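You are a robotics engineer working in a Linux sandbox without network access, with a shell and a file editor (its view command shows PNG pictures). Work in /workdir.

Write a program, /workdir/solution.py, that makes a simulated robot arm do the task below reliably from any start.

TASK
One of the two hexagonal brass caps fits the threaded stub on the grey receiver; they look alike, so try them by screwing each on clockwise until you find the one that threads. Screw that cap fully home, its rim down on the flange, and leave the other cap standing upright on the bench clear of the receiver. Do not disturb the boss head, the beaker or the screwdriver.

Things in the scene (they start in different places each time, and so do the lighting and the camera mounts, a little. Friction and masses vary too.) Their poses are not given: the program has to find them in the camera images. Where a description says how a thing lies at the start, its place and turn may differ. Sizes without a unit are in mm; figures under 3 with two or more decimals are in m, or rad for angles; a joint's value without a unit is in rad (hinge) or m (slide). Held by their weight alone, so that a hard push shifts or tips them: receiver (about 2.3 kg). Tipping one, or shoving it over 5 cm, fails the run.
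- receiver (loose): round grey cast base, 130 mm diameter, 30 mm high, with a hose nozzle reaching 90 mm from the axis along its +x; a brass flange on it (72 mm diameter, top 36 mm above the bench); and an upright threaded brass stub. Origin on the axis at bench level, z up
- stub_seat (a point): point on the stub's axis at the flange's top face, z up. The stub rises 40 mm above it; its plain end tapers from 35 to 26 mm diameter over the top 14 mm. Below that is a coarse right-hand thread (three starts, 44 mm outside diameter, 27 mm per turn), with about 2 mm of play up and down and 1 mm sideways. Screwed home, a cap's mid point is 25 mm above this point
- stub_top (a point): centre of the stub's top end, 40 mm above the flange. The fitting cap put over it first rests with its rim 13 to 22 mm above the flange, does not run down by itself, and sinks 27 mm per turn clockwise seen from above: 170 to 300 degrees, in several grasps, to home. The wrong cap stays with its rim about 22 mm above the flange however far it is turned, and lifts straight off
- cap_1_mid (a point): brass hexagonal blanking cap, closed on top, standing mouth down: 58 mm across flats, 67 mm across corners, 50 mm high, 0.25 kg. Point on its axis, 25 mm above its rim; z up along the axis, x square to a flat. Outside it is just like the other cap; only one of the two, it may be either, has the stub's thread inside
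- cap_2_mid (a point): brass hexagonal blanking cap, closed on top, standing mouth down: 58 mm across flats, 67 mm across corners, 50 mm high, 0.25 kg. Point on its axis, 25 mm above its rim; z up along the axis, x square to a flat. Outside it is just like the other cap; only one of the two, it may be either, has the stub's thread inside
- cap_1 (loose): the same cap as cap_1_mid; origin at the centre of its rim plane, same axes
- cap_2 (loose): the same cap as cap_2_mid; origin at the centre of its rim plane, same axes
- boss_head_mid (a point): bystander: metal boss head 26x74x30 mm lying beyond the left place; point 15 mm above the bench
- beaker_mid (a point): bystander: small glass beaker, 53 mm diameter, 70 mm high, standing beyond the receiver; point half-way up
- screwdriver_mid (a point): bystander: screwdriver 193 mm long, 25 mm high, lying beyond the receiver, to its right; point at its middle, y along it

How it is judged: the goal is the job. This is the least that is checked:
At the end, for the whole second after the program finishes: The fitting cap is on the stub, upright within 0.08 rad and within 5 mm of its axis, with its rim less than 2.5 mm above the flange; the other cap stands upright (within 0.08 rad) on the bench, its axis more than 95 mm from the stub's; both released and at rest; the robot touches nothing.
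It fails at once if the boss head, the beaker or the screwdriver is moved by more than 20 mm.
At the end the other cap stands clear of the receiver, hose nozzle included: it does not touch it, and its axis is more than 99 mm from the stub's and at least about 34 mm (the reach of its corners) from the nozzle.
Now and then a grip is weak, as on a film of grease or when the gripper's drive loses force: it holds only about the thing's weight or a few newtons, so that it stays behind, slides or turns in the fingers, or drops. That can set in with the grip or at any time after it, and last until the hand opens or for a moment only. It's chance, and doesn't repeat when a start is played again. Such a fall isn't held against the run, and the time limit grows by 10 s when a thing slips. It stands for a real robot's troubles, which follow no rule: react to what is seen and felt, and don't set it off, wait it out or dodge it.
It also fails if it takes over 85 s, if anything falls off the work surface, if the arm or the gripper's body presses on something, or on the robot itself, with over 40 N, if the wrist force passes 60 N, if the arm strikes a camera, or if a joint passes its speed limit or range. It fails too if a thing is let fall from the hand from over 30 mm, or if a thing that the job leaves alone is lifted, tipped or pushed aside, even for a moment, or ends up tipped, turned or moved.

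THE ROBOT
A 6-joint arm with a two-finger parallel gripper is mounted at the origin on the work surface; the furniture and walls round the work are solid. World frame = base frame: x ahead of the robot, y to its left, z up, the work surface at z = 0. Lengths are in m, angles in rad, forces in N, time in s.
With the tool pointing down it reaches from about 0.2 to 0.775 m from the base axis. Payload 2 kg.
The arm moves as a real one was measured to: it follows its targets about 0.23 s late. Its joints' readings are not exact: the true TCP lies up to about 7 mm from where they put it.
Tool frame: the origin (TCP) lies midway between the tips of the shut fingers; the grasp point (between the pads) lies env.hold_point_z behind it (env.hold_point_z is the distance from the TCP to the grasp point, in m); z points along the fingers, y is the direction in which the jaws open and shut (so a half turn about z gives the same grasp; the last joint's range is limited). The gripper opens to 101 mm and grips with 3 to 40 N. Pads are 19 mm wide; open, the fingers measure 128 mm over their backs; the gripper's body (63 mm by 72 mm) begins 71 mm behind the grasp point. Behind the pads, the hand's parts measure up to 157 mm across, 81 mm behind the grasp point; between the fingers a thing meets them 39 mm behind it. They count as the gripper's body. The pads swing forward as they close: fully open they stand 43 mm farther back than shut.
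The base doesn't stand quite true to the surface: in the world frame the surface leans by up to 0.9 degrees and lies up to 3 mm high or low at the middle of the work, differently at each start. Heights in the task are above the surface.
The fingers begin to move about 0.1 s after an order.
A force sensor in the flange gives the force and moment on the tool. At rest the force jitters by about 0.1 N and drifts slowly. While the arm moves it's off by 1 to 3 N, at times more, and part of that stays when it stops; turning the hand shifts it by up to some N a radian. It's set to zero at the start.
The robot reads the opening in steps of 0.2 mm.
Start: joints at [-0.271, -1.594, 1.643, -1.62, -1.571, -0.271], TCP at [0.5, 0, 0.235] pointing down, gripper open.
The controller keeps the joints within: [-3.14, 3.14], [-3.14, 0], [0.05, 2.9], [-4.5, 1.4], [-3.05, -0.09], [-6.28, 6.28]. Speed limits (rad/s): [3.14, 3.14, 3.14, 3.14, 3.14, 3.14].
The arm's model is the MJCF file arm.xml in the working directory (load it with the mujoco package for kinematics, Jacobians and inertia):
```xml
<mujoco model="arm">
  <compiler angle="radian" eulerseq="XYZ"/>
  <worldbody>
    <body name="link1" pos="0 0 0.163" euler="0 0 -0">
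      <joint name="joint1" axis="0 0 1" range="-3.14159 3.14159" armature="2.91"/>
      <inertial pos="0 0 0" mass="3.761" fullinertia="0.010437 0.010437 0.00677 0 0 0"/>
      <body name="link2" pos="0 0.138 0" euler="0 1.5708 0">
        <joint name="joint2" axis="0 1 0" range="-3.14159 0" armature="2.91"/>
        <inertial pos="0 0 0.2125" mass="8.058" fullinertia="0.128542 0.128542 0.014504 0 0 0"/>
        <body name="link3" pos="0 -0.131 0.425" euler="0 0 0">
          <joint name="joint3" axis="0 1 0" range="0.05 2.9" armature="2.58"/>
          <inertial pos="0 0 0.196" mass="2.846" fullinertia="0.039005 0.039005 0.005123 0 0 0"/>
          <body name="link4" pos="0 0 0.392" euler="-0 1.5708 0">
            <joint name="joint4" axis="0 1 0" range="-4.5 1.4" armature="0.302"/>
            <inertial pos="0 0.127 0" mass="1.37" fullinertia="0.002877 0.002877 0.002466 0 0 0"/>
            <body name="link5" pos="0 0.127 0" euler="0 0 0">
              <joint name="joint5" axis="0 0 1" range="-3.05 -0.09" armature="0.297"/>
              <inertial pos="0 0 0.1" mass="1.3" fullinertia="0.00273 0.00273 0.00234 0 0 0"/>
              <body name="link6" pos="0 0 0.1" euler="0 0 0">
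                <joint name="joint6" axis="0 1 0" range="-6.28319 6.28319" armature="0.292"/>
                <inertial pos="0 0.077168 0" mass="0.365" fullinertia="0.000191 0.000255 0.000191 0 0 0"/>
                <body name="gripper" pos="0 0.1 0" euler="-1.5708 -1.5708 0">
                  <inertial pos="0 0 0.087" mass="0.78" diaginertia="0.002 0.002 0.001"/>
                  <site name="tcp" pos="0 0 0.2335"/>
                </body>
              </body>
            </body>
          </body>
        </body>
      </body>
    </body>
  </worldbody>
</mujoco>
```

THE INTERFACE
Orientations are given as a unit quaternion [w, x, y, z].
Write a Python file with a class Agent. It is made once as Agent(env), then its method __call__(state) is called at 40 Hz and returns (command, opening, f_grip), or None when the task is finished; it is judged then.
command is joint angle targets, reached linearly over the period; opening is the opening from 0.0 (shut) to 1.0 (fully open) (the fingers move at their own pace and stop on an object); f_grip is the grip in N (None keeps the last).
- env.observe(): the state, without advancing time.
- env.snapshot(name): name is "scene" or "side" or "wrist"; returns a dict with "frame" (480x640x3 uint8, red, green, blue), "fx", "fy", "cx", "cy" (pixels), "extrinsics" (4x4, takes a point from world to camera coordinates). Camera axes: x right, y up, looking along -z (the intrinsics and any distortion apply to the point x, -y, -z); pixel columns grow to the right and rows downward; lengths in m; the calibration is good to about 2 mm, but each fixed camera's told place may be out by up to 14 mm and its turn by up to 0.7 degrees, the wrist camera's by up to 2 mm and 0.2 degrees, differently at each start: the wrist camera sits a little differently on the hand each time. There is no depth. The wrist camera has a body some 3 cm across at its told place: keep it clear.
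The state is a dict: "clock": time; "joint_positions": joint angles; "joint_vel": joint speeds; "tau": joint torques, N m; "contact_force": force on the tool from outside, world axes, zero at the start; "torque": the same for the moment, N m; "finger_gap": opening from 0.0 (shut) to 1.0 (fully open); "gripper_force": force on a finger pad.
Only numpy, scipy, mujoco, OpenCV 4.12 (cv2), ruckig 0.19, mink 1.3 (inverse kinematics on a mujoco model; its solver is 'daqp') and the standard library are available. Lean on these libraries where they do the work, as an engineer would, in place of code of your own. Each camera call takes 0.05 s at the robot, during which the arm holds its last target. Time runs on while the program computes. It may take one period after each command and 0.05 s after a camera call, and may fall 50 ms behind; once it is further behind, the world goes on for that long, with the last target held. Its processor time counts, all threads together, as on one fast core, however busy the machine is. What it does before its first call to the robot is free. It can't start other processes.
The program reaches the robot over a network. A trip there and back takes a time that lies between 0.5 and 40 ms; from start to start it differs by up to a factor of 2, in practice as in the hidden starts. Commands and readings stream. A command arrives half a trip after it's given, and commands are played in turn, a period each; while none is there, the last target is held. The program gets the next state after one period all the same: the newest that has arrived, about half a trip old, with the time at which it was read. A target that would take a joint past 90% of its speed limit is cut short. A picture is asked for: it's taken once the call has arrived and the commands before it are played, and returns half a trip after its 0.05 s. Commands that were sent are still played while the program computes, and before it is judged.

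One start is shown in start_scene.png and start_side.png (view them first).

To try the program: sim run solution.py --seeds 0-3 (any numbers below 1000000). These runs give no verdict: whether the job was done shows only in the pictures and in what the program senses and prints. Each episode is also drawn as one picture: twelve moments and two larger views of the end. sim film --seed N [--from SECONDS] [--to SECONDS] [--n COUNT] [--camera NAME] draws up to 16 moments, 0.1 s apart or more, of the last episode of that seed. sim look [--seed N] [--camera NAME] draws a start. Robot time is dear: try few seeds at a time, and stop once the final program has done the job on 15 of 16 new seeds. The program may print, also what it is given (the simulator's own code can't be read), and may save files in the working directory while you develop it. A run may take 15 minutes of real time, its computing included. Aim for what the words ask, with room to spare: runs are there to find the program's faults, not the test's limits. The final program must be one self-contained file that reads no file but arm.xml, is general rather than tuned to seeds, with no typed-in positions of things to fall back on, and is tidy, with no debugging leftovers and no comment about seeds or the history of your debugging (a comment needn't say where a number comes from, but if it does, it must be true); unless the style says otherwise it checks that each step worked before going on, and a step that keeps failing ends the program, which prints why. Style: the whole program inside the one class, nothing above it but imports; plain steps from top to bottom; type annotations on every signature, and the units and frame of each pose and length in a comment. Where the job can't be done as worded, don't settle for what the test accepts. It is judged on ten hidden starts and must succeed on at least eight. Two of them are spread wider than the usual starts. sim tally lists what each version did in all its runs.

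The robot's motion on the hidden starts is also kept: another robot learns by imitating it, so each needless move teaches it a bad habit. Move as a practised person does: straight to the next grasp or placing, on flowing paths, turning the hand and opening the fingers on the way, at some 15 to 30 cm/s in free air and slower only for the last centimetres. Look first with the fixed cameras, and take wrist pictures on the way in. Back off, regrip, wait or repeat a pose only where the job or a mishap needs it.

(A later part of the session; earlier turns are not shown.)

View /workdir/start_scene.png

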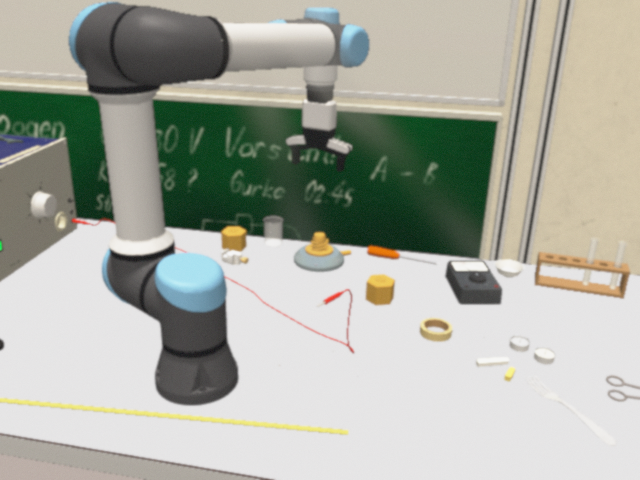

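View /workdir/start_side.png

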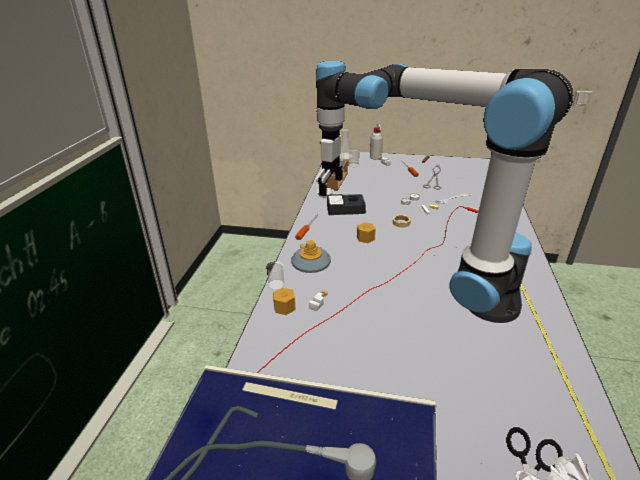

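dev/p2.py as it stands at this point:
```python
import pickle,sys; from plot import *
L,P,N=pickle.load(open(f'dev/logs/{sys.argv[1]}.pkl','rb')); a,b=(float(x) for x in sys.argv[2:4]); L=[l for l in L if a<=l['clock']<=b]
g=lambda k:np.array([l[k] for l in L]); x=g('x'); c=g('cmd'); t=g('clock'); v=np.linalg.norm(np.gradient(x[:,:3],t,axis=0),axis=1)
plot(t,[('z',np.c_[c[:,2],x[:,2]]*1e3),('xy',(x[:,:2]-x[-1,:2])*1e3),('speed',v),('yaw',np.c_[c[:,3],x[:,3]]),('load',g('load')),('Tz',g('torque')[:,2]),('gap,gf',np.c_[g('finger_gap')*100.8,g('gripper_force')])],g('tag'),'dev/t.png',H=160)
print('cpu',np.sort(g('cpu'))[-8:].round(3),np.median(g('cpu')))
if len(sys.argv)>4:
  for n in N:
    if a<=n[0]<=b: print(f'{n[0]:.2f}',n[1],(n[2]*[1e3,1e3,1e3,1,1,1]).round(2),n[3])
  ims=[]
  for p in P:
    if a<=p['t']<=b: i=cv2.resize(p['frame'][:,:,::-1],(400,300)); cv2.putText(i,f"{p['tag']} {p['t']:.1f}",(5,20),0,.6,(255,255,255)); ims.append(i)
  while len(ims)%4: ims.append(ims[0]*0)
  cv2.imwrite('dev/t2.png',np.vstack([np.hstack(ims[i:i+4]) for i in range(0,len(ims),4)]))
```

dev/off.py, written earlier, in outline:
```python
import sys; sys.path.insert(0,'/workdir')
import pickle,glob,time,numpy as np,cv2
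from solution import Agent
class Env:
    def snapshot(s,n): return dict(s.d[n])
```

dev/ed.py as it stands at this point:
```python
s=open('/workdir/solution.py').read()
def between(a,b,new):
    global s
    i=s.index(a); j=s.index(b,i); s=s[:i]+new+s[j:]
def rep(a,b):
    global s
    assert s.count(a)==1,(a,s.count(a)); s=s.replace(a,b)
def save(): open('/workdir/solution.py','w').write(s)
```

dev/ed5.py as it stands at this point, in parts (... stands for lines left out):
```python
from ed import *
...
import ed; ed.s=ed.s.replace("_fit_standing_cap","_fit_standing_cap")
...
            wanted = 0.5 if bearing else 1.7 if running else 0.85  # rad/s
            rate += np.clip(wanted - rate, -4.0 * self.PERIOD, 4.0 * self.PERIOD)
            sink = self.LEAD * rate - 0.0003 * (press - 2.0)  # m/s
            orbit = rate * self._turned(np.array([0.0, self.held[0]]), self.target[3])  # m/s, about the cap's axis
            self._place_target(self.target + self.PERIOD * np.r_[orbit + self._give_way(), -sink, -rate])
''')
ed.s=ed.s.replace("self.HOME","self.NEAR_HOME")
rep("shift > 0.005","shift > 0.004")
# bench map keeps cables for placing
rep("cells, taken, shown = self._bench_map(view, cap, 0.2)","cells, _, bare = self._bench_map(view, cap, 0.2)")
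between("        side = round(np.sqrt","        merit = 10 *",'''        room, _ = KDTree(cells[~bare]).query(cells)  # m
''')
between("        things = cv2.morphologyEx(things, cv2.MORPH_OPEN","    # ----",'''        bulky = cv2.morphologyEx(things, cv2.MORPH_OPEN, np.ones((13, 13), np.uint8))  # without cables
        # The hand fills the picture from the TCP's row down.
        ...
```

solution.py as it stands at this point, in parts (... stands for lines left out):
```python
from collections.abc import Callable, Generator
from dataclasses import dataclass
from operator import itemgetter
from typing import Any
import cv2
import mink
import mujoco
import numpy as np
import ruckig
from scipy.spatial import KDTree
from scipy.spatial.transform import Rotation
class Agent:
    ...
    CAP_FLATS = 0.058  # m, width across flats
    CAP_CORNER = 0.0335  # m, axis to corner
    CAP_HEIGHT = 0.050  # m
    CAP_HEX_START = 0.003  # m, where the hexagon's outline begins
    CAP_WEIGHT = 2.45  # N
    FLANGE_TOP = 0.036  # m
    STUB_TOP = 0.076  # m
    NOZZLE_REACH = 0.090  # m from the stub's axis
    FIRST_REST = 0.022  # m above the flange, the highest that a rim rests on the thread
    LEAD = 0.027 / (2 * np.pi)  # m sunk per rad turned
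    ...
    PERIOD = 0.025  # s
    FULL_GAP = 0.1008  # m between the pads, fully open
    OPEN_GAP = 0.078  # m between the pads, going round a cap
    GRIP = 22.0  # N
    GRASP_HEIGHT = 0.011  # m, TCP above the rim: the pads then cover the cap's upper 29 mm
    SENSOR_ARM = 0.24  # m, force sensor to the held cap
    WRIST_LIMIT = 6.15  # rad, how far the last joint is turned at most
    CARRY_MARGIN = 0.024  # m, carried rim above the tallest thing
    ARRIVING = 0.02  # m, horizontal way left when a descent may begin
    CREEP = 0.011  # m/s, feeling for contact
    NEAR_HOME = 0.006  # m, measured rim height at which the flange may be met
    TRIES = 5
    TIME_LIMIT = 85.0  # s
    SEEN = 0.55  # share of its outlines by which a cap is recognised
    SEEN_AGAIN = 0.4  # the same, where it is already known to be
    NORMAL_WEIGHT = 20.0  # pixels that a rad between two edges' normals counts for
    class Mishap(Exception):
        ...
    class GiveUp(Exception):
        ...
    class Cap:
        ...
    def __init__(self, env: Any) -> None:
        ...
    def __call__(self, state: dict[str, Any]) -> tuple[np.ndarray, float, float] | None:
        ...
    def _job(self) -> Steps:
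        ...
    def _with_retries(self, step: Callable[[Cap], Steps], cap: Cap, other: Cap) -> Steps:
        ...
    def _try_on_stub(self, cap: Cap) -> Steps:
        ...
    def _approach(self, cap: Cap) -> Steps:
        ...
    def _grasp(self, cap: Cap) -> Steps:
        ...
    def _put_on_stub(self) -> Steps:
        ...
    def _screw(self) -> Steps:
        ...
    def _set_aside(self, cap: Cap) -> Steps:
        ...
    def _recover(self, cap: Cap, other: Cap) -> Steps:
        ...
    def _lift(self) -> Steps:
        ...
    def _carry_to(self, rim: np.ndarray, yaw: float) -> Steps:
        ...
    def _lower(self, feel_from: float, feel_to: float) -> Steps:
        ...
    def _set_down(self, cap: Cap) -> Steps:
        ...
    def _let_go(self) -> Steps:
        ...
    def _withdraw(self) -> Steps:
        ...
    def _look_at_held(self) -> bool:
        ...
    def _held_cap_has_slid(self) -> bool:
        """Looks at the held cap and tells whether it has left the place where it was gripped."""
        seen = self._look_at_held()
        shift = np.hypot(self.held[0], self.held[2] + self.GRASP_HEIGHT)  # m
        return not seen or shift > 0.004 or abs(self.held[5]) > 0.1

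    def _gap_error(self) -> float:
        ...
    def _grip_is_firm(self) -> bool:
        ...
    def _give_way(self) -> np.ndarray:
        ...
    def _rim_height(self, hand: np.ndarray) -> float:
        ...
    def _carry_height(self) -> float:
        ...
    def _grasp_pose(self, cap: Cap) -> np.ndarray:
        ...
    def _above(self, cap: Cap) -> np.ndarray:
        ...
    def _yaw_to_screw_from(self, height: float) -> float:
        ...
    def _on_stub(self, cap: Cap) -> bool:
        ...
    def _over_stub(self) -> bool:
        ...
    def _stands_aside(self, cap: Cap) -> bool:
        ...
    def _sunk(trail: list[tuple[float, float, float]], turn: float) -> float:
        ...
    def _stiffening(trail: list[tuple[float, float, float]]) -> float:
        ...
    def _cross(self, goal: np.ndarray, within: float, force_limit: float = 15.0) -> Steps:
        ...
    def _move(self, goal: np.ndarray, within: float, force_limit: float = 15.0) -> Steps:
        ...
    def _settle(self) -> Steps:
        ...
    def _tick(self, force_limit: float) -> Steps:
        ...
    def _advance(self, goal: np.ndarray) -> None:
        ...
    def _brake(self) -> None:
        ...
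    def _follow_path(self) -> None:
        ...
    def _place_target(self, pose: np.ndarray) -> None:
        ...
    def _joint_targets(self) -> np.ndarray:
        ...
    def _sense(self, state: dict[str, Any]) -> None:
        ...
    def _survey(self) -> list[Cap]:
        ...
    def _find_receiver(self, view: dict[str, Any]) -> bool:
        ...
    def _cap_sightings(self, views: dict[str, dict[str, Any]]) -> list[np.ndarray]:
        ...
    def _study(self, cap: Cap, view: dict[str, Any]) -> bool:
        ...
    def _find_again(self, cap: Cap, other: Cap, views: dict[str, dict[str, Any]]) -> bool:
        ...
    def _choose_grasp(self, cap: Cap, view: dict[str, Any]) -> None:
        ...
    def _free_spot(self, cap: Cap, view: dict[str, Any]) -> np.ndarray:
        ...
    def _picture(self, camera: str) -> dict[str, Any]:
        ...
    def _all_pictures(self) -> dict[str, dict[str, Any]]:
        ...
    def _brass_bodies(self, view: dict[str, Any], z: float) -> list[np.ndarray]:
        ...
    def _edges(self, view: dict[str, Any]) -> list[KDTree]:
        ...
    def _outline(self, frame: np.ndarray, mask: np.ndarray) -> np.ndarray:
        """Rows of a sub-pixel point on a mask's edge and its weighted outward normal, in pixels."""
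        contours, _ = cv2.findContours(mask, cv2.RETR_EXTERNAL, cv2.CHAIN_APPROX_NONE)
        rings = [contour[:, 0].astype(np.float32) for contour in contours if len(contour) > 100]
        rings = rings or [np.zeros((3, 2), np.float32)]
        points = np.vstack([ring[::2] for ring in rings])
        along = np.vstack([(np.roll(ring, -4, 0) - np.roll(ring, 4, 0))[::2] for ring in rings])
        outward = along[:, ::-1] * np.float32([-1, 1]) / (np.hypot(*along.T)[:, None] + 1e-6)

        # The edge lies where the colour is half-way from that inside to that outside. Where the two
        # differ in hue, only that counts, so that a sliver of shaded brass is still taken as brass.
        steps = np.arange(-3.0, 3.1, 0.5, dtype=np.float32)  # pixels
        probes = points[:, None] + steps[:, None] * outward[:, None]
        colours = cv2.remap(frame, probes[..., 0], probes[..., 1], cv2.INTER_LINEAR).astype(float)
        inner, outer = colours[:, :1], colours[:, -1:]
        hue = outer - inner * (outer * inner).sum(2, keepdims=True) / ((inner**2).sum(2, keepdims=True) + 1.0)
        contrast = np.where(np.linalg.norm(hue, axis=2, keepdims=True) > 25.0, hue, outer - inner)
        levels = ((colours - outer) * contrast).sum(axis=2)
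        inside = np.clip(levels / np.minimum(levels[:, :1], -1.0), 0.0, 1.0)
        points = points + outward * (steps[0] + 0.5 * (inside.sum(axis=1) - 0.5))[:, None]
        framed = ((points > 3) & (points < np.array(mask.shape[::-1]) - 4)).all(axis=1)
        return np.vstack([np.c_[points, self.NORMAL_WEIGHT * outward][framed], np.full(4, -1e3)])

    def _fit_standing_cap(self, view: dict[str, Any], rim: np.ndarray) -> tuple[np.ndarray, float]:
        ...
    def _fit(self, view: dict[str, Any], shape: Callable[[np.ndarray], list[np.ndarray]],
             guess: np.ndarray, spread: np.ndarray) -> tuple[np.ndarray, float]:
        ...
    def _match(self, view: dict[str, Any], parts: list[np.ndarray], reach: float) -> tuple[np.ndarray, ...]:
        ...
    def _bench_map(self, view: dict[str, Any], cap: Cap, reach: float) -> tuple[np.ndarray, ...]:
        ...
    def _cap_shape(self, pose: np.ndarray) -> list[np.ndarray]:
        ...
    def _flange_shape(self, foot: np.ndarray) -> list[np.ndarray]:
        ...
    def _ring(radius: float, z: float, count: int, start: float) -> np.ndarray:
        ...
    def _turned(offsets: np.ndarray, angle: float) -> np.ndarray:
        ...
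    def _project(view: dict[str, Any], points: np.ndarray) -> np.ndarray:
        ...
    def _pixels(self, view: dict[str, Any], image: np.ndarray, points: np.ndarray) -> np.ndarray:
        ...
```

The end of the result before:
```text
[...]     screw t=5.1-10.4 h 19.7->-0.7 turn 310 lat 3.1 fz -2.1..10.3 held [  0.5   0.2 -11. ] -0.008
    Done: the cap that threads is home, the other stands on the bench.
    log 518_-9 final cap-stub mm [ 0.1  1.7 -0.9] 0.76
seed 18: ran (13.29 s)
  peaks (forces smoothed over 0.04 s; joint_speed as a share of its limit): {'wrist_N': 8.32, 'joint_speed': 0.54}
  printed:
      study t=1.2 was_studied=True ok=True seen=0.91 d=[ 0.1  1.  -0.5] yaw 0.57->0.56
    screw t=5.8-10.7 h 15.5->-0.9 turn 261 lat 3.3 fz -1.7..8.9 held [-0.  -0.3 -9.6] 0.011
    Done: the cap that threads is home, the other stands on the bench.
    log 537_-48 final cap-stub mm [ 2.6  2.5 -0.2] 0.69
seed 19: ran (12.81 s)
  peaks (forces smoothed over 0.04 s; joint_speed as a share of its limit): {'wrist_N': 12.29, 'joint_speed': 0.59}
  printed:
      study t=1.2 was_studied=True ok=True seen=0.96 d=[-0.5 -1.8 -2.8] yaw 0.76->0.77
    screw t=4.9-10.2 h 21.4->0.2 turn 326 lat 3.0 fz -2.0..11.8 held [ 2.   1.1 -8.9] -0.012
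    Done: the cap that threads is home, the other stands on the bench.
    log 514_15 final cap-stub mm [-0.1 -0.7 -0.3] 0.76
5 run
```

```bash
cd /workdir; python dev/p2.py 514_15 0 30 1; cp dev/t2.png dev/t3.png; python dev/p2.py 537_-48 0 30 1;python dev/p2.py 518_24 0 15 1; cat > dev/off4.py <<'E'
from off import *
for key in sys.argv[1:]:
  L,P,N=pickle.load(open(f'dev/logs/{key}.pkl','rb')); a=mk({'state':L[0],**{p['name']:p for p in P[:3]}}); caps=a._survey()
  for p in P[2:5]:
    a.env.d={'wrist':p}; v=a._picture('wrist'); l=min(L,key=lambda l:abs(l['clock']-p['t'])); print(p['tag'],p['t'],a._fit_standing_cap(v,caps[0].pose[:3]),(np.linalg.inv(p['extrinsics'])@a.mount)[:3,3],l['x'])
  print([ (l['clock'],l['x'],l['cmd']) for l in L if l['tag']=='lift'][0])
E
python dev/off4.py 514_15 449_2
```

View /workdir/dev/t.png

```text
cpu [0.011 0.013 0.013 0.014 0.014 0.016 0.027 0.108] 0.0
2.87 held [ 1.57  0.98 -9.34  1.57  0.   -0.01] True
3.61 held [ 1.62  0.98 -9.35  1.57  0.   -0.01] True
4.90 held [ 2.07  1.06 -9.02  1.57  0.   -0.02] True
6.01 held [ 2.05  1.05 -9.01  1.57  0.   -0.01] True
10.25 held [ 2.02  1.14 -8.93  1.57  0.   -0.01] True
cpu [0.011 0.012 0.012 0.013 0.013 0.014 0.025 0.104] 0.0
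2.88 held [ 0.8  -0.47 -9.81  1.57  0.   -0.02] True
3.95 held [ 0.82 -0.46 -9.79  1.57  0.   -0.02] True
5.77 held [ 1.01 -0.36 -9.59  1.57  0.   -0.02] True
6.83 held [ 1.09 -0.37 -9.57  1.57  0.   -0.02] True
10.72 held [-0.02 -0.34 -9.59  1.57  0.    0.01] True
cpu [0.009 0.01  0.01  0.012 0.013 0.014 0.031 0.119] 0.0
3.00 held [  0.2    0.12 -11.26   1.57   0.    -0.  ] True
3.88 held [ -0.13   0.13 -14.52   1.57   0.     0.  ] True
5.78 held [-2.100e-01  1.600e-01 -1.444e+01  1.570e+00  0.000e+00  1.000e-02] True
6.85 held [ -0.11   0.17 -14.45   1.57   0.     0.  ] True
10.30 held [-5.200e-01  1.800e-01 -1.446e+01  1.570e+00  0.000e+00  1.000e-02] True
 0.0 (array([ 0.4928, -0.1193, -0.0017,  0.2362,  0.    ,  0.    ]), 0.99) [0.5   0.    0.235] [0.5   0.    0.235 0.   ]
grasp/approach 1.1833 (array([ 0.4923, -0.1211, -0.0045,  0.2455,  0.    ,  0.    ]), 0.96) [ 0.4956 -0.0943  0.1125] [ 0.4957 -0.092   0.1157  0.7315]
grasp/move 1.875 (array([ 0.4925, -0.1191, -0.0024,  0.2407,  0.    ,  0.    ]), 1.0) [ 0.4925 -0.1204  0.0119] [ 0.4926 -0.1203  0.0127  0.7687]
(2.2667, array([ 0.4925, -0.1201,  0.008 ,  0.7691]), array([ 0.4925, -0.1191,  0.0086,  0.7691]))
 0.0 (array([ 0.4557,  0.2967, -0.0009,  0.062 ,  0.    ,  0.    ]), 0.995) [0.5   0.    0.235] [ 0.5    0.     0.235 -0.   ]
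grasp/approach 1.725 (array([ 0.4548,  0.301 , -0.0037,  0.0535,  0.    ,  0.    ]), 0.6) [0.4606 0.271  0.0781] [ 0.461   0.2682  0.0784 -0.4612]
grasp/move 2.4167 (array([0.4569, 0.2979, 0.0007, 0.0608, 0.    , 0.    ]), 0.995) [0.4551 0.3001 0.0125] [ 0.4552  0.3     0.0133 -0.4698]
(3.1417, array([ 0.457 ,  0.2981,  0.0117, -0.4702]), array([ 0.4569,  0.2979,  0.0117, -0.4701]))
```

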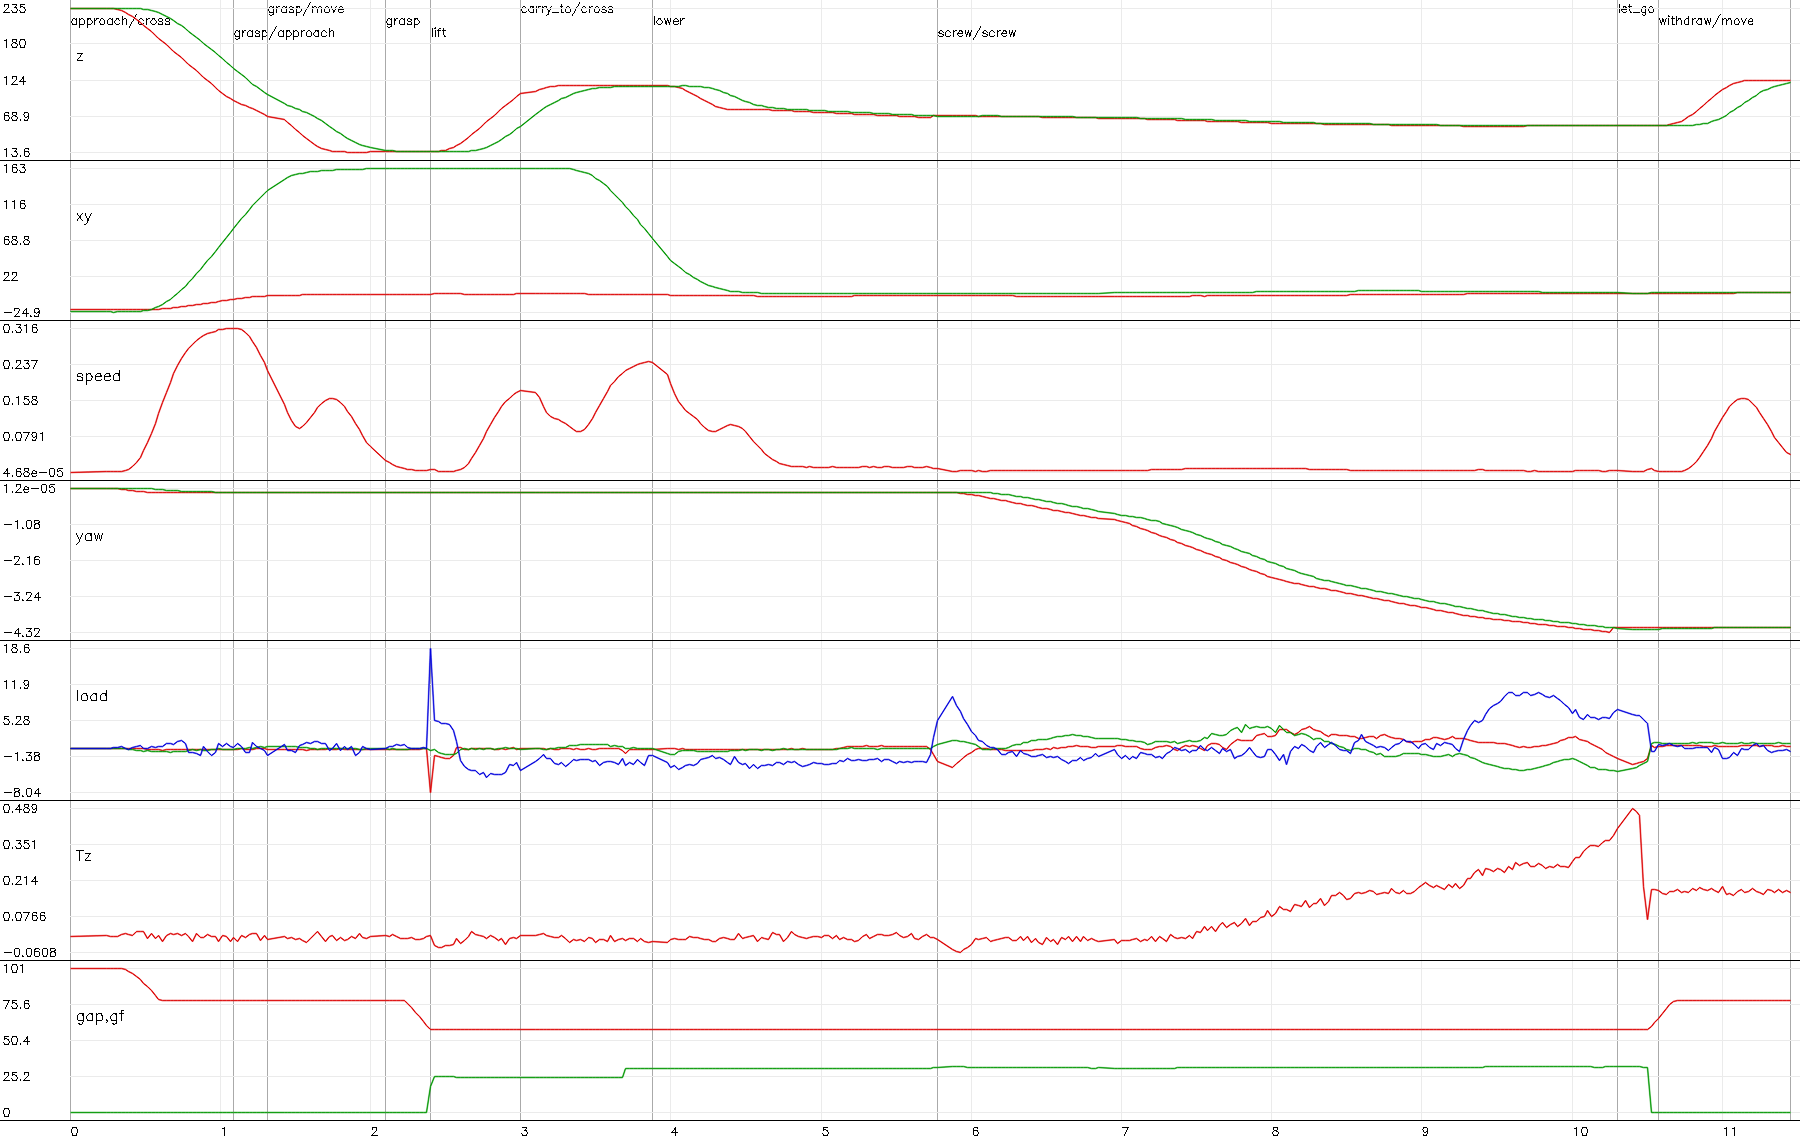

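```bash
cd /workdir; cat > dev/off5.py <<'E'
from off import *
import solution,inspect,textwrap
src=textwrap.dedent(inspect.getsource(Agent._outline))
for g in (1.0,1.5,2.2):
  ns=dict(vars(solution)); exec(src.replace("    inner, outer = colours",f"    colours = 128*(colours/128)**{g}\n    inner, outer = colours"),ns); Agent._outline=ns['_outline']; print('gamma',g)
  for key in '514_15 449_2 518_24 518_-9 537_-48'.split():
    L,P,N=pickle.load(open(f'dev/logs/{key}.pkl','rb')); a=mk({'state':L[0],**{p['name']:p for p in P[:3]}}); caps=a._survey()
    a.env.d={'wrist':P[4]}; p,s=a._fit_standing_cap(a._picture('wrist'),caps[0].pose[:3])
    a.env.d={'wrist':P[3]}; p3,s3=a._fit_standing_cap(a._picture('wrist'),caps[0].pose[:3])
    l=[l for l in L if l['tag']=='lift'][3]; e=np.r_[a._turned(p[:2]-l['x'][:2],-l['x'][3]),p[2]-l['x'][2]]; r=[]
    for q in (P[5],P[-3]):
        a.env.d={'wrist':q}; a.held=np.r_[e,np.pi/2,0,0]; a._look_at_held(); r.append(((a.held[:3]-e)*1e3).round(1))
    home=[l for l in L if l['tag']=='let_go'][-1]['x'][2]+e[2]-.036-a.stub[2]
    print(key,'start-late',((caps[0].pose-p)[:3]*1e3).round(1),'blur-late',((p3-p)[:3]*1e3).round(1),round(s3,2),'held-late',*r,'home',round(home*1e3,1))
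E
python dev/off5.py
```

```text
gamma 1.0
514_15 start-late [ 0.4 -0.2  0.7] blur-late [-0.1 -2.  -2.1] 0.96 held-late [1.2 0.7 1.2] [1.6 0.9 1.6] home -1.6
449_2 start-late [-1.3 -1.3 -1.6] blur-late [-2.2  3.1 -4.4] 0.6 held-late [0.5 2.  0.7] [0.8 2.  0.9] home -0.8
518_24 start-late [-0.4 -2.2 -1.7] blur-late [-0.1 -0.5 -0.3] 1.0 held-late [0.4 0.  0. ] [-0.3  0.1 -3.1] home 2.7
518_-9 start-late [-0.  -1.5 -1.2] blur-late [ 0.1 -0.7  0.1] 0.99 held-late [0.7 0.1 0.2] [0.8 0.1 0.3] home -1.2
537_-48 start-late [-0.4 -1.  -1.8] blur-late [-0.3 -0.  -2.3] 0.91 held-late [ 0.6 -0.4  0.6] [-0.3 -0.3  0.8] home -1.9
gamma 1.5
514_15 start-late [0.6 0.1 1.6] blur-late [-0.1 -1.9 -1.7] 0.95 held-late [1.1 0.7 0.9] [1.1 0.8 1.1] home -1.8
449_2 start-late [-1.1 -1.8 -1. ] blur-late [-2.2  3.1 -4.3] 0.61 held-late [0.5 1.9 0.6] [0.5 1.9 0.6] home -1.2
518_24 start-late [-0.3 -2.6 -1. ] blur-late [-0.1 -0.6 -0.1] 1.0 held-late [ 0.3  0.  -0.1] [-0.5  0.  -3.3] home 2.4
518_-9 start-late [ 0.1 -1.8 -0.5] blur-late [ 0.1 -0.7  0.3] 0.99 held-late [ 0.6  0.1 -0. ] [ 0.3  0.  -0.1] home -1.5
537_-48 start-late [-0.4 -1.6 -1.1] blur-late [-0.3 -0.  -1.9] 0.91 held-late [ 0.4 -0.4  0.4] [-0.9 -0.4  0.2] home -2.2
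gamma 2.2
514_15 start-late [0.8 0.5 2.6] blur-late [-0.1 -1.8 -1.4] 0.94 held-late [0.9 0.6 0.6] [0.4 0.6 0.5] home -2.0
449_2 start-late [-0.8 -2.4 -0.3] blur-late [-2.1  3.  -4. ] 0.65 held-late [0.4 1.9 0.4] [0.2 1.8 0.3] home -1.7
518_24 start-late [-0.2 -3.  -0.1] blur-late [-0.1 -0.6  0. ] 1.0 held-late [ 0.3 -0.  -0.2] [-0.8 -0.  -3.6] home 2.0
518_-9 start-late [ 0.3 -2.1  0.3] blur-late [ 0.2 -0.8  0.6] 0.99 held-late [ 0.5  0.  -0.2] [-0.2 -0.1 -0.6] home -1.9
537_-48 start-late [-0.4 -2.4  0.1] blur-late [-0.2 -0.  -1.3] 0.83 held-late [ 0.2 -0.4  0.1] [-1.7 -0.5 -0.4] home -2.7
```

```bash
cd /workdir; cat > dev/ed7.py <<'E'
from ed import *
rep('''        colours = cv2.remap(frame, probes[..., 0], probes[..., 1], cv2.INTER_LINEAR).astype(float)
''','''        colours = cv2.remap(frame, probes[..., 0], probes[..., 1], cv2.INTER_LINEAR)
        colours = 128.0 * (colours / 128.0) ** 1.5  # nearer to linear light
''')
rep("shift > 0.004","shift > 0.005")
save()
E
cd dev; python ed7.py; cd ..; cat > dev/inject.py <<'E'
import sys; sys.path.insert(0,'/workdir/dev')
import numpy as np, wrap, json
class Agent(wrap.Agent):
    t0=None; scen=None
    def __call__(s,st):
        if s.t0 is not None and st['clock']<s.t0+.7 and s.gap==0: st=dict(st,finger_gap=min(st['finger_gap'],.058/.1008))
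        return super().__call__(st)
    def _survey(s):
        c=super()._survey(); S=json.load(open('/workdir/dev/scen.json')); k=min(S,key=lambda k:np.hypot(*(np.array(k.split('_'),float)/1e3-s.stub[:2]))); s.scen=S[k]; s.key='inj_'+s.scen; print(s.scen); return c
    def _stands_aside(s,cap):
        if s.scen=='spare' and cap is s.caps[1] and s.t0 is None and s.state['clock']>5:
            if s.gripping: s.t0=-9; cap.spot=s._free_spot(cap,s._picture('wrist')); print('spot',cap.spot,cap.pose)
            return False
        return super()._stands_aside(cap)
    def hook(s,r):
        d=np.hypot(*(s.hand[:2]-s.stub[:2])); n=s.names
        if s.t0 is None and {'bench':'carry_to' in n and d<.24,'stub':'lower' in n and d<.003,'back':'set_down' in n and d>.13,'spare':False,'rim':'carry_to' in n and d<.11}[s.scen]:
            s.t0=s.state['clock']; print('inject at',s.t0,d)
        if s.t0 is not None and s.state['clock']<s.t0+.25: return r[0],.062/.1008,r[2]
        return r
E
echo '{"449_2":"bench","518_-9":"stub","520_-6":"back","523_-75":"spare"}' > dev/scen.json; sim run dev/inject.py --seeds 15,17,1,0
```

```text
seed 15: ran (21.3 s, 0.05 s of it while the program computed)
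  peaks (forces smoothed over 0.04 s; joint_speed as a share of its limit): {'wrist_N': 42.23, 'joint_speed': 0.63}
  printed:
    bench
      study t=1.7 was_studied=True ok=True seen=0.65 d=[-1.2  4.9 -3.3] yaw -0.46->-0.47
    inject at 4.4333 0.2385252872622229
    Mishap at 4.9 s: the cap left the fingers
      study t=5.6 was_studied=False ok=True seen=0.97 d=[ 0.1 -0.1  0.1] yaw -0.47->-0.01
      study t=7.0 was_studied=True ok=True seen=0.47 d=[-4.2  4.1 -4.6] yaw -0.01->-0.02
    Mishap at 10.5 s: the hand met something hard
    While putting it down: the hand met something hard
      study t=11.1 was_studied=False ok=True seen=0.84 d=[0. 0. 0.] yaw -0.02->-6.30
    screw t=15.2-15.5 h 41.5->41.5 turn 2 lat 1.7 fz 2.5..4.5 held [ -0.1   1.7 -11.4] -0.001
    Mishap at 15.5 s: the wrist has no turn left
      study t=16.1 was_studied=False ok=True seen=0.84 d=[0. 0. 0.] yaw -6.30->-6.38
    screw t=16.9-17.1 h 41.6->41.6 turn -0 lat 1.8 fz 2.8..3.7 held [ -0.    1.7 -11.2] 0.000
    Mishap at 17.1 s: the wrist has no turn left
      study t=17.7 was_studied=False ok=True seen=0.84 d=[0. 0. 0.] yaw -6.38->-6.41
    screw t=18.1-18.3 h 41.7->41.7 turn -1 lat 1.2 fz 3.2..6.2 held [  0.2   1.7 -11.2] -0.001
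    Mishap at 18.3 s: the wrist has no turn left
      study t=18.9 was_studied=False ok=True seen=0.83 d=[0. 0. 0.] yaw -6.41->-6.41
    Giving up: a step failed 5 times, last because the wrist has no turn left
    log inj_bench final cap-stub mm [ 8.7  0.7 -0.6] 0.18
seed 17: ran (15.58 s)
  peaks (forces smoothed over 0.04 s; joint_speed as a share of its limit): {'wrist_N': 15.51, 'joint_speed': 0.54}
  printed:
    stub
      study t=1.2 was_studied=True ok=True seen=1.00 d=[-0.1  1.1  0.7] yaw -0.21->-0.21
    inject at 4.2333 0.0028692145230666253
    Mishap at 4.7 s: the cap slid in the fingers on the way to the stub
      study t=5.3 was_studied=False ok=True seen=0.80 d=[0. 0. 0.] yaw -0.21->-0.51
    Mishap at 6.8 s: the fingers got no firm hold across the flats
      study t=7.3 was_studied=False ok=True seen=0.84 d=[ 0. -0.  0.] yaw -0.51->-0.22
    screw t=8.3-13.0 h 14.6->-1.3 turn 248 lat 3.7 fz -2.0..11.1 held [ -0.    0.2 -11.3] -0.001
    Done: the cap that threads is home, the other stands on the bench.
    log inj_stub final cap-stub mm [-0.7  2.9 -0.8] 0.73
seed 1: ran (21.28 s)
  peaks (forces smoothed over 0.04 s; joint_speed as a share of its limit): {'wrist_N': 13.32, 'joint_speed': 0.47}
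  printed:
    back
      study t=1.4 was_studied=True ok=True seen=0.99 d=[-0.   1.   0.8] yaw 0.50->0.50
    screw t=5.5-7.6 h 20.0->19.6 turn 81 lat 2.4 fz 0.4..14.1 held [ -0.5   1.2 -11.7] 0.009
    inject at 8.9333 0.1335759075335467
    Mishap at 9.4 s: the cap left the fingers
      study t=10.1 was_studied=False ok=True seen=0.99 d=[ 0. -0.  0.] yaw 0.50->0.29
      study t=11.2 was_studied=True ok=True seen=0.97 d=[0.1 0.5 0.5] yaw 0.29->0.28
    Mishap at 12.7 s: the fingers got no firm hold across the flats
      study t=13.3 was_studied=False ok=True seen=0.96 d=[0. 0. 0.] yaw 0.28->0.23
    Mishap at 14.6 s: the fingers got no firm hold across the flats
      study t=15.2 was_studied=False ok=True seen=0.94 d=[0. 0. 0.] yaw 0.23->0.18
    Mishap at 16.5 s: the fingers got no firm hold across the flats
      study t=17.0 was_studied=False ok=True seen=0.98 d=[0. 0. 0.] yaw 0.18->0.12
    Mishap at 18.3 s: the fingers got no firm hold across the flats
      study t=18.9 was_studied=False ok=True seen=0.96 d=[ 0. -0.  0.] yaw 0.12->0.07
    Giving up: a step failed 5 times, last because the fingers got no firm hold across the flats
    log inj_back final cap-stub mm [ 0. -0.  0.] 0.0
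seed 0: ran (19.46 s)
  peaks (forces smoothed over 0.04 s; joint_speed as a share of its limit): {'wrist_N': 8.99, 'joint_speed': 0.55}
  printed:
    spare
      study t=1.2 was_studied=False ok=True seen=0.98 d=[ 0.5  3.7 -2.3] yaw 0.00->-0.33
      study t=1.9 was_studied=True ok=True seen=0.98 d=[-0.4  0.4 -0.5] yaw -0.33->-0.33
    screw t=6.4-11.3 h 16.1->-1.3 turn 270 lat 4.2 fz -3.5..9.7 held [ -0.3  -0.8 -11.8] 0.002
      study t=14.5 was_studied=True ok=True seen=0.91 d=[0.6 1.5 1.6] yaw -0.30->-0.30
    spot [ 0.520223    0.21285911  0.01411611 -0.29937186] [0.46688966 0.24619244 0.00494286 0.224971   0.         0.        ]
    Mishap at 15.9 s: the grip gave way as the cap was lifted
    While putting it down: the cap left the fingers
      study t=17.1 was_studied=False ok=True seen=0.99 d=[0. 0. 0.] yaw -0.30->-0.29
    Done: the cap that threads is home, the other stands on the bench.
    log inj_spare final cap-stub mm [ 0. -0.  0.] 0.0
seed 0 drawn, picture: /workdir/pics/film_50_0.png
seed 1 drawn, picture: /workdir/pics/film_50_1.png
seed 15 drawn, picture: /workdir/pics/film_50_15.png
seed 17 drawn, picture: /workdir/pics/film_50_17.png
4 run
```

```bash
cd /workdir; python dev/p2.py inj_back 9 17 1; cp dev/t2.png dev/t3.png; cp dev/t.png dev/t4.png; python dev/p2.py inj_bench 4 15.6 1
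```

View /workdir/dev/t2.png

View /workdir/dev/t.png

View /workdir/dev/t3.png

View /workdir/dev/t4.png

```text
cpu [0.002 0.002 0.002 0.02  0.034 0.089 0.106 0.109] 0.0
cpu [0.01  0.012 0.013 0.013 0.015 0.045 0.06  0.111] 0.0
8.62 held [ 3.19  1.67 -7.64  1.57  0.   -0.01] True
9.88 held [ 3.24  1.66 -7.61  1.57  0.   -0.01] True
15.17 held [ -0.1    1.68 -11.39   1.58   0.    -0.  ] True
```

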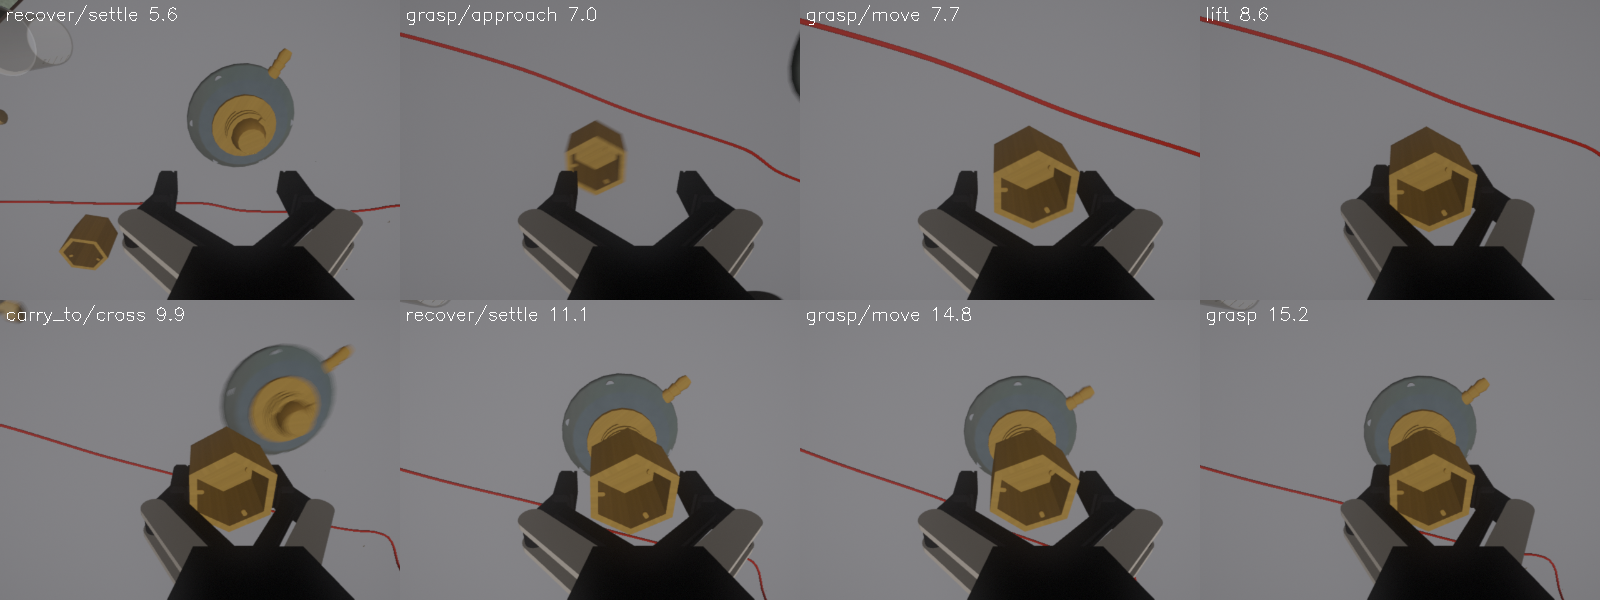

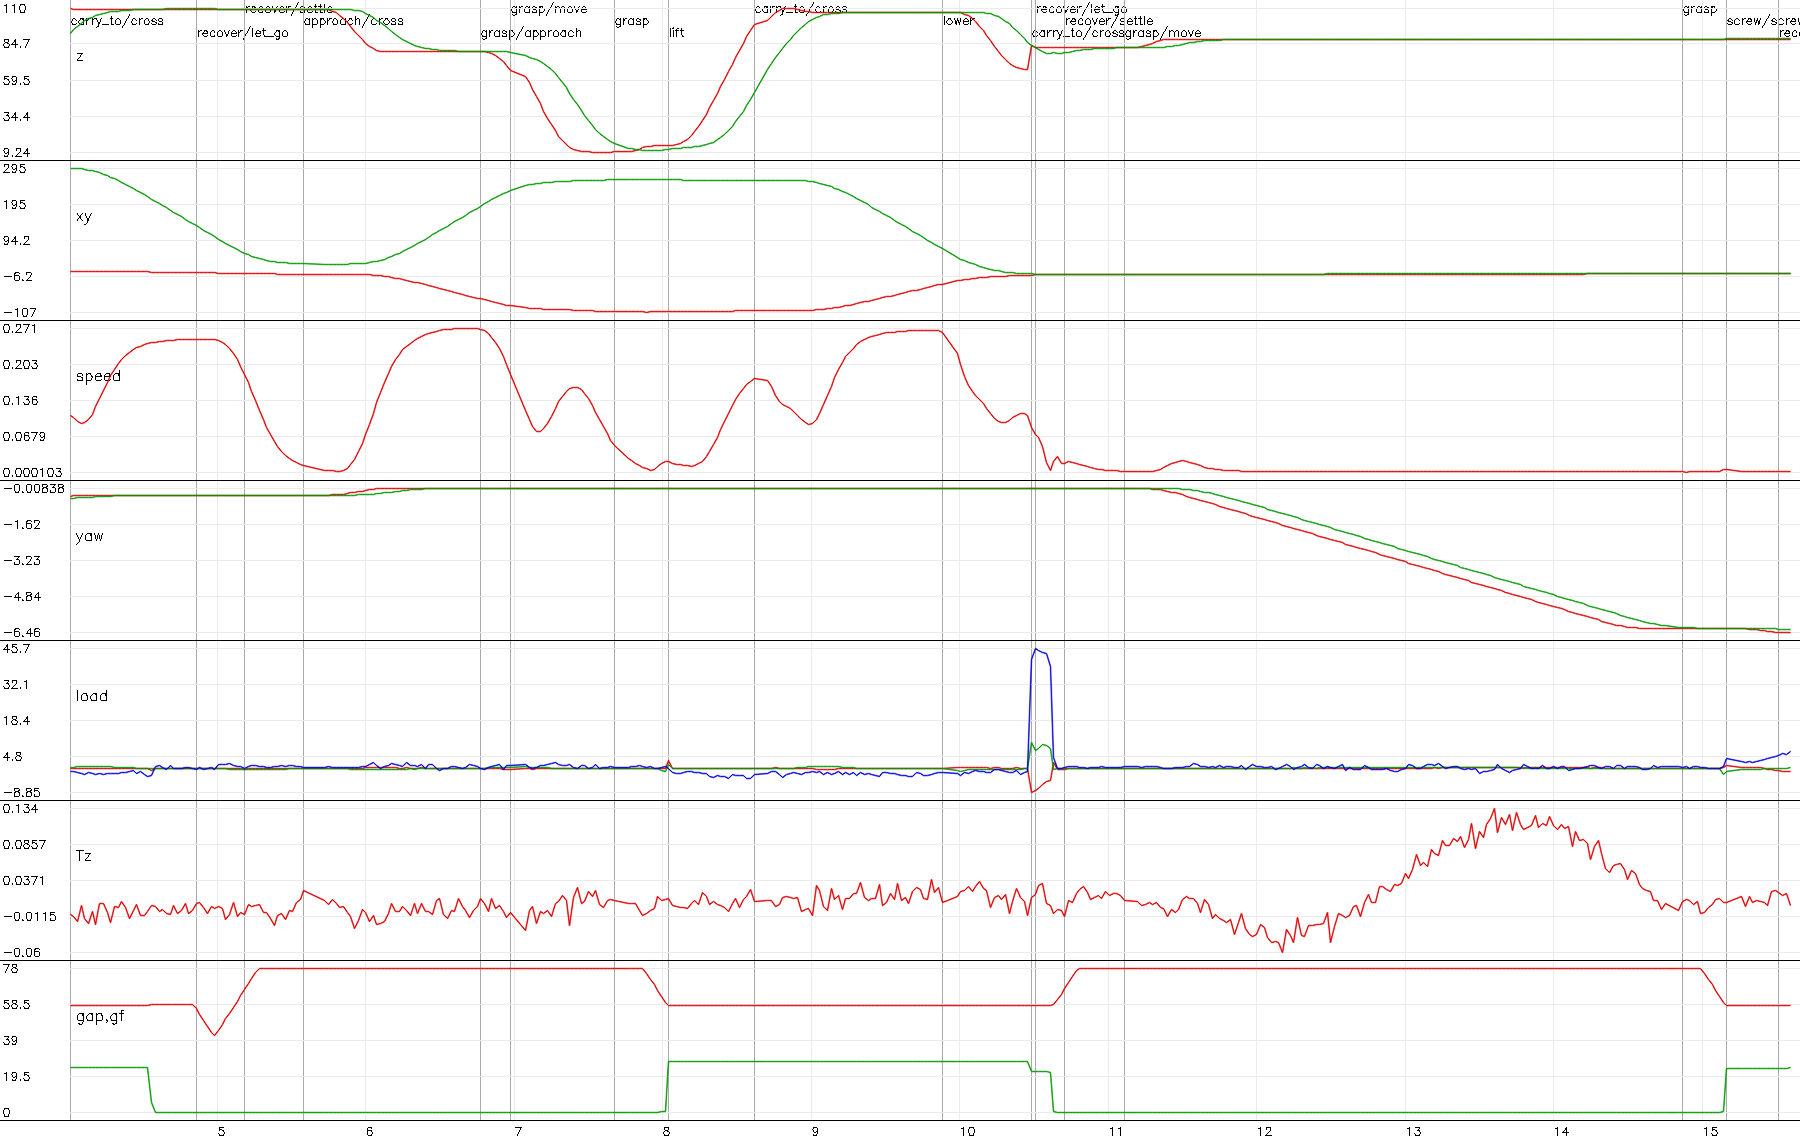

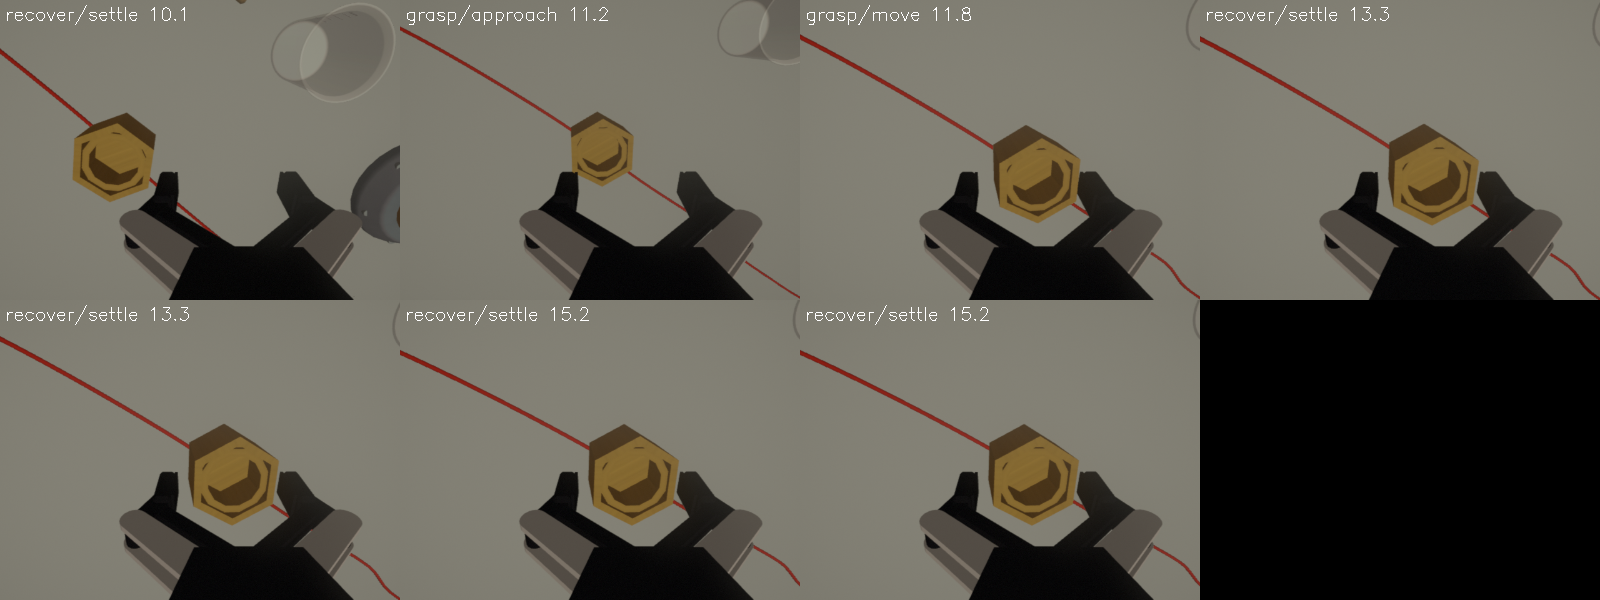

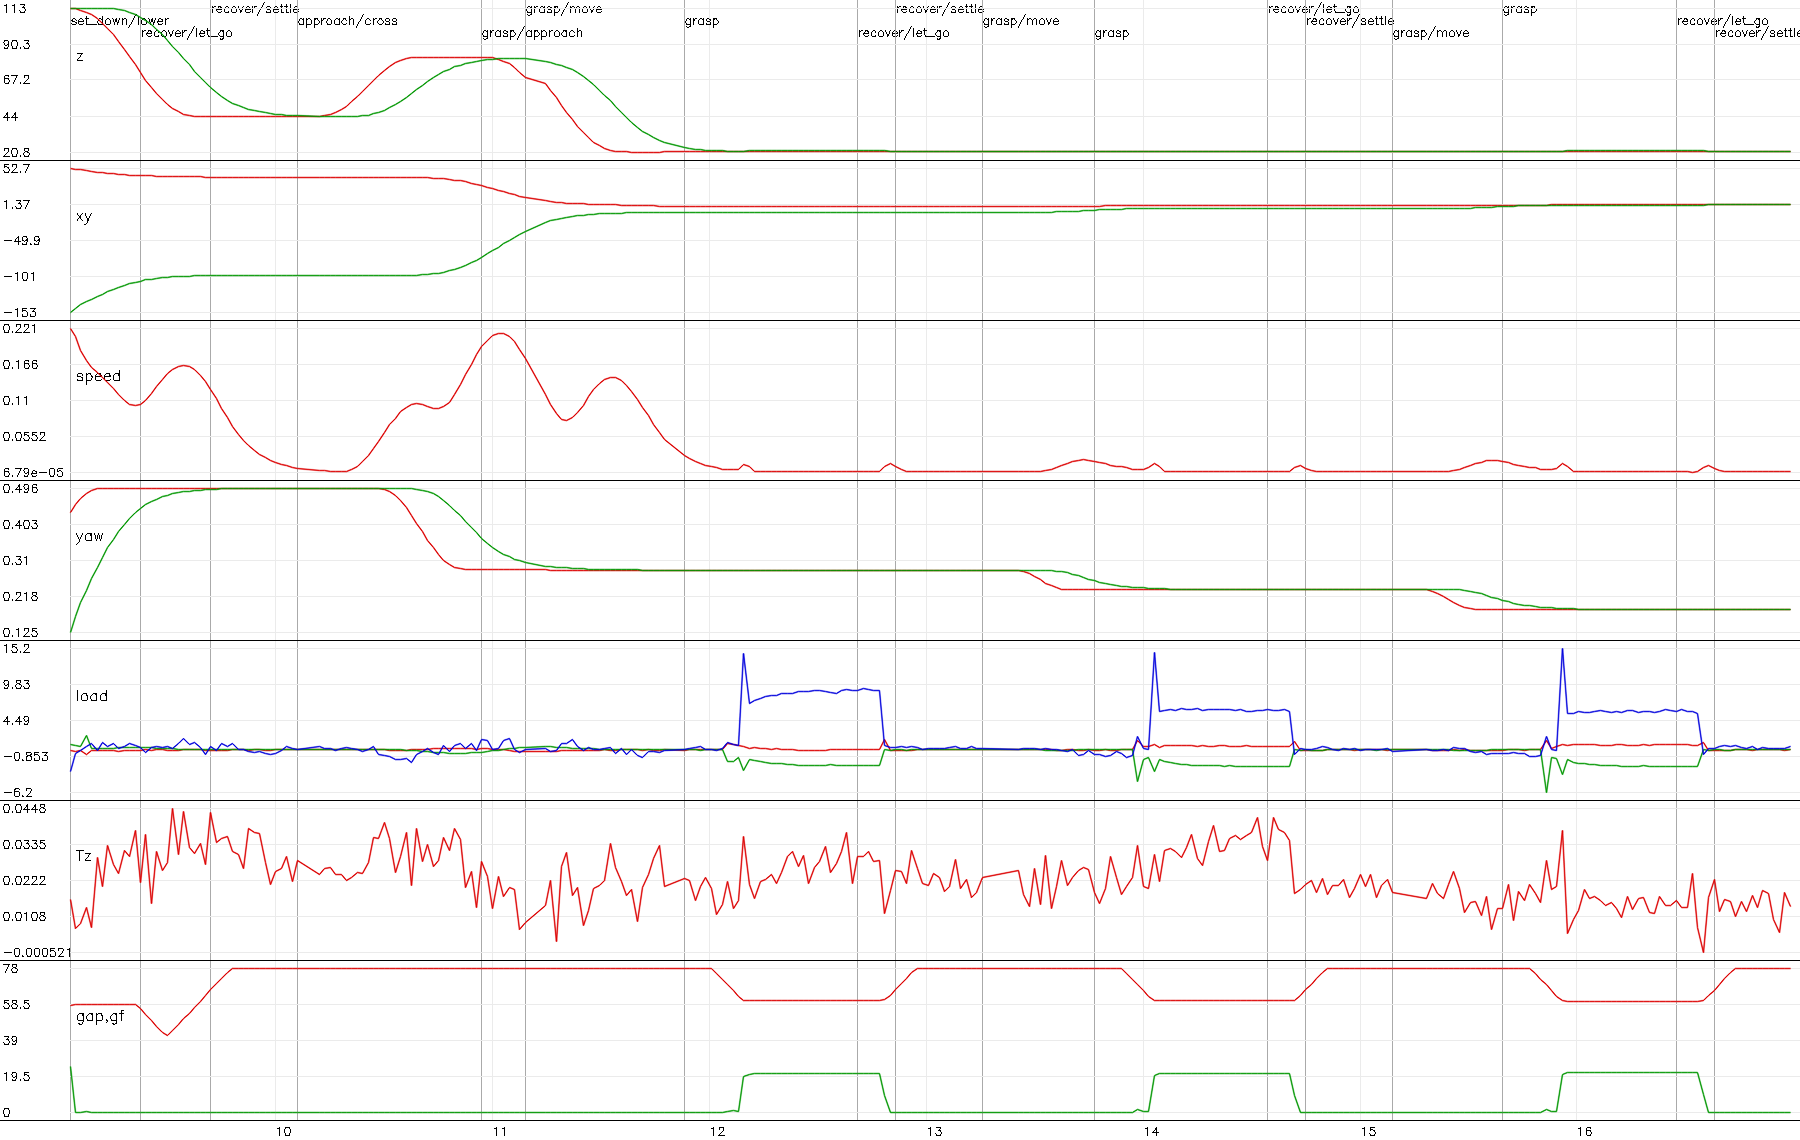

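```bash
cd /workdir; sim film --seed 15 --from 4.4 --to 5.6 --n 12 --camera side; sim film --seed 1 --from 8.9 --to 10.1 --n 12 --camera side
```

```text
picture: /workdir/pics/part_0_15.png
picture: /workdir/pics/part_1_1.png
```

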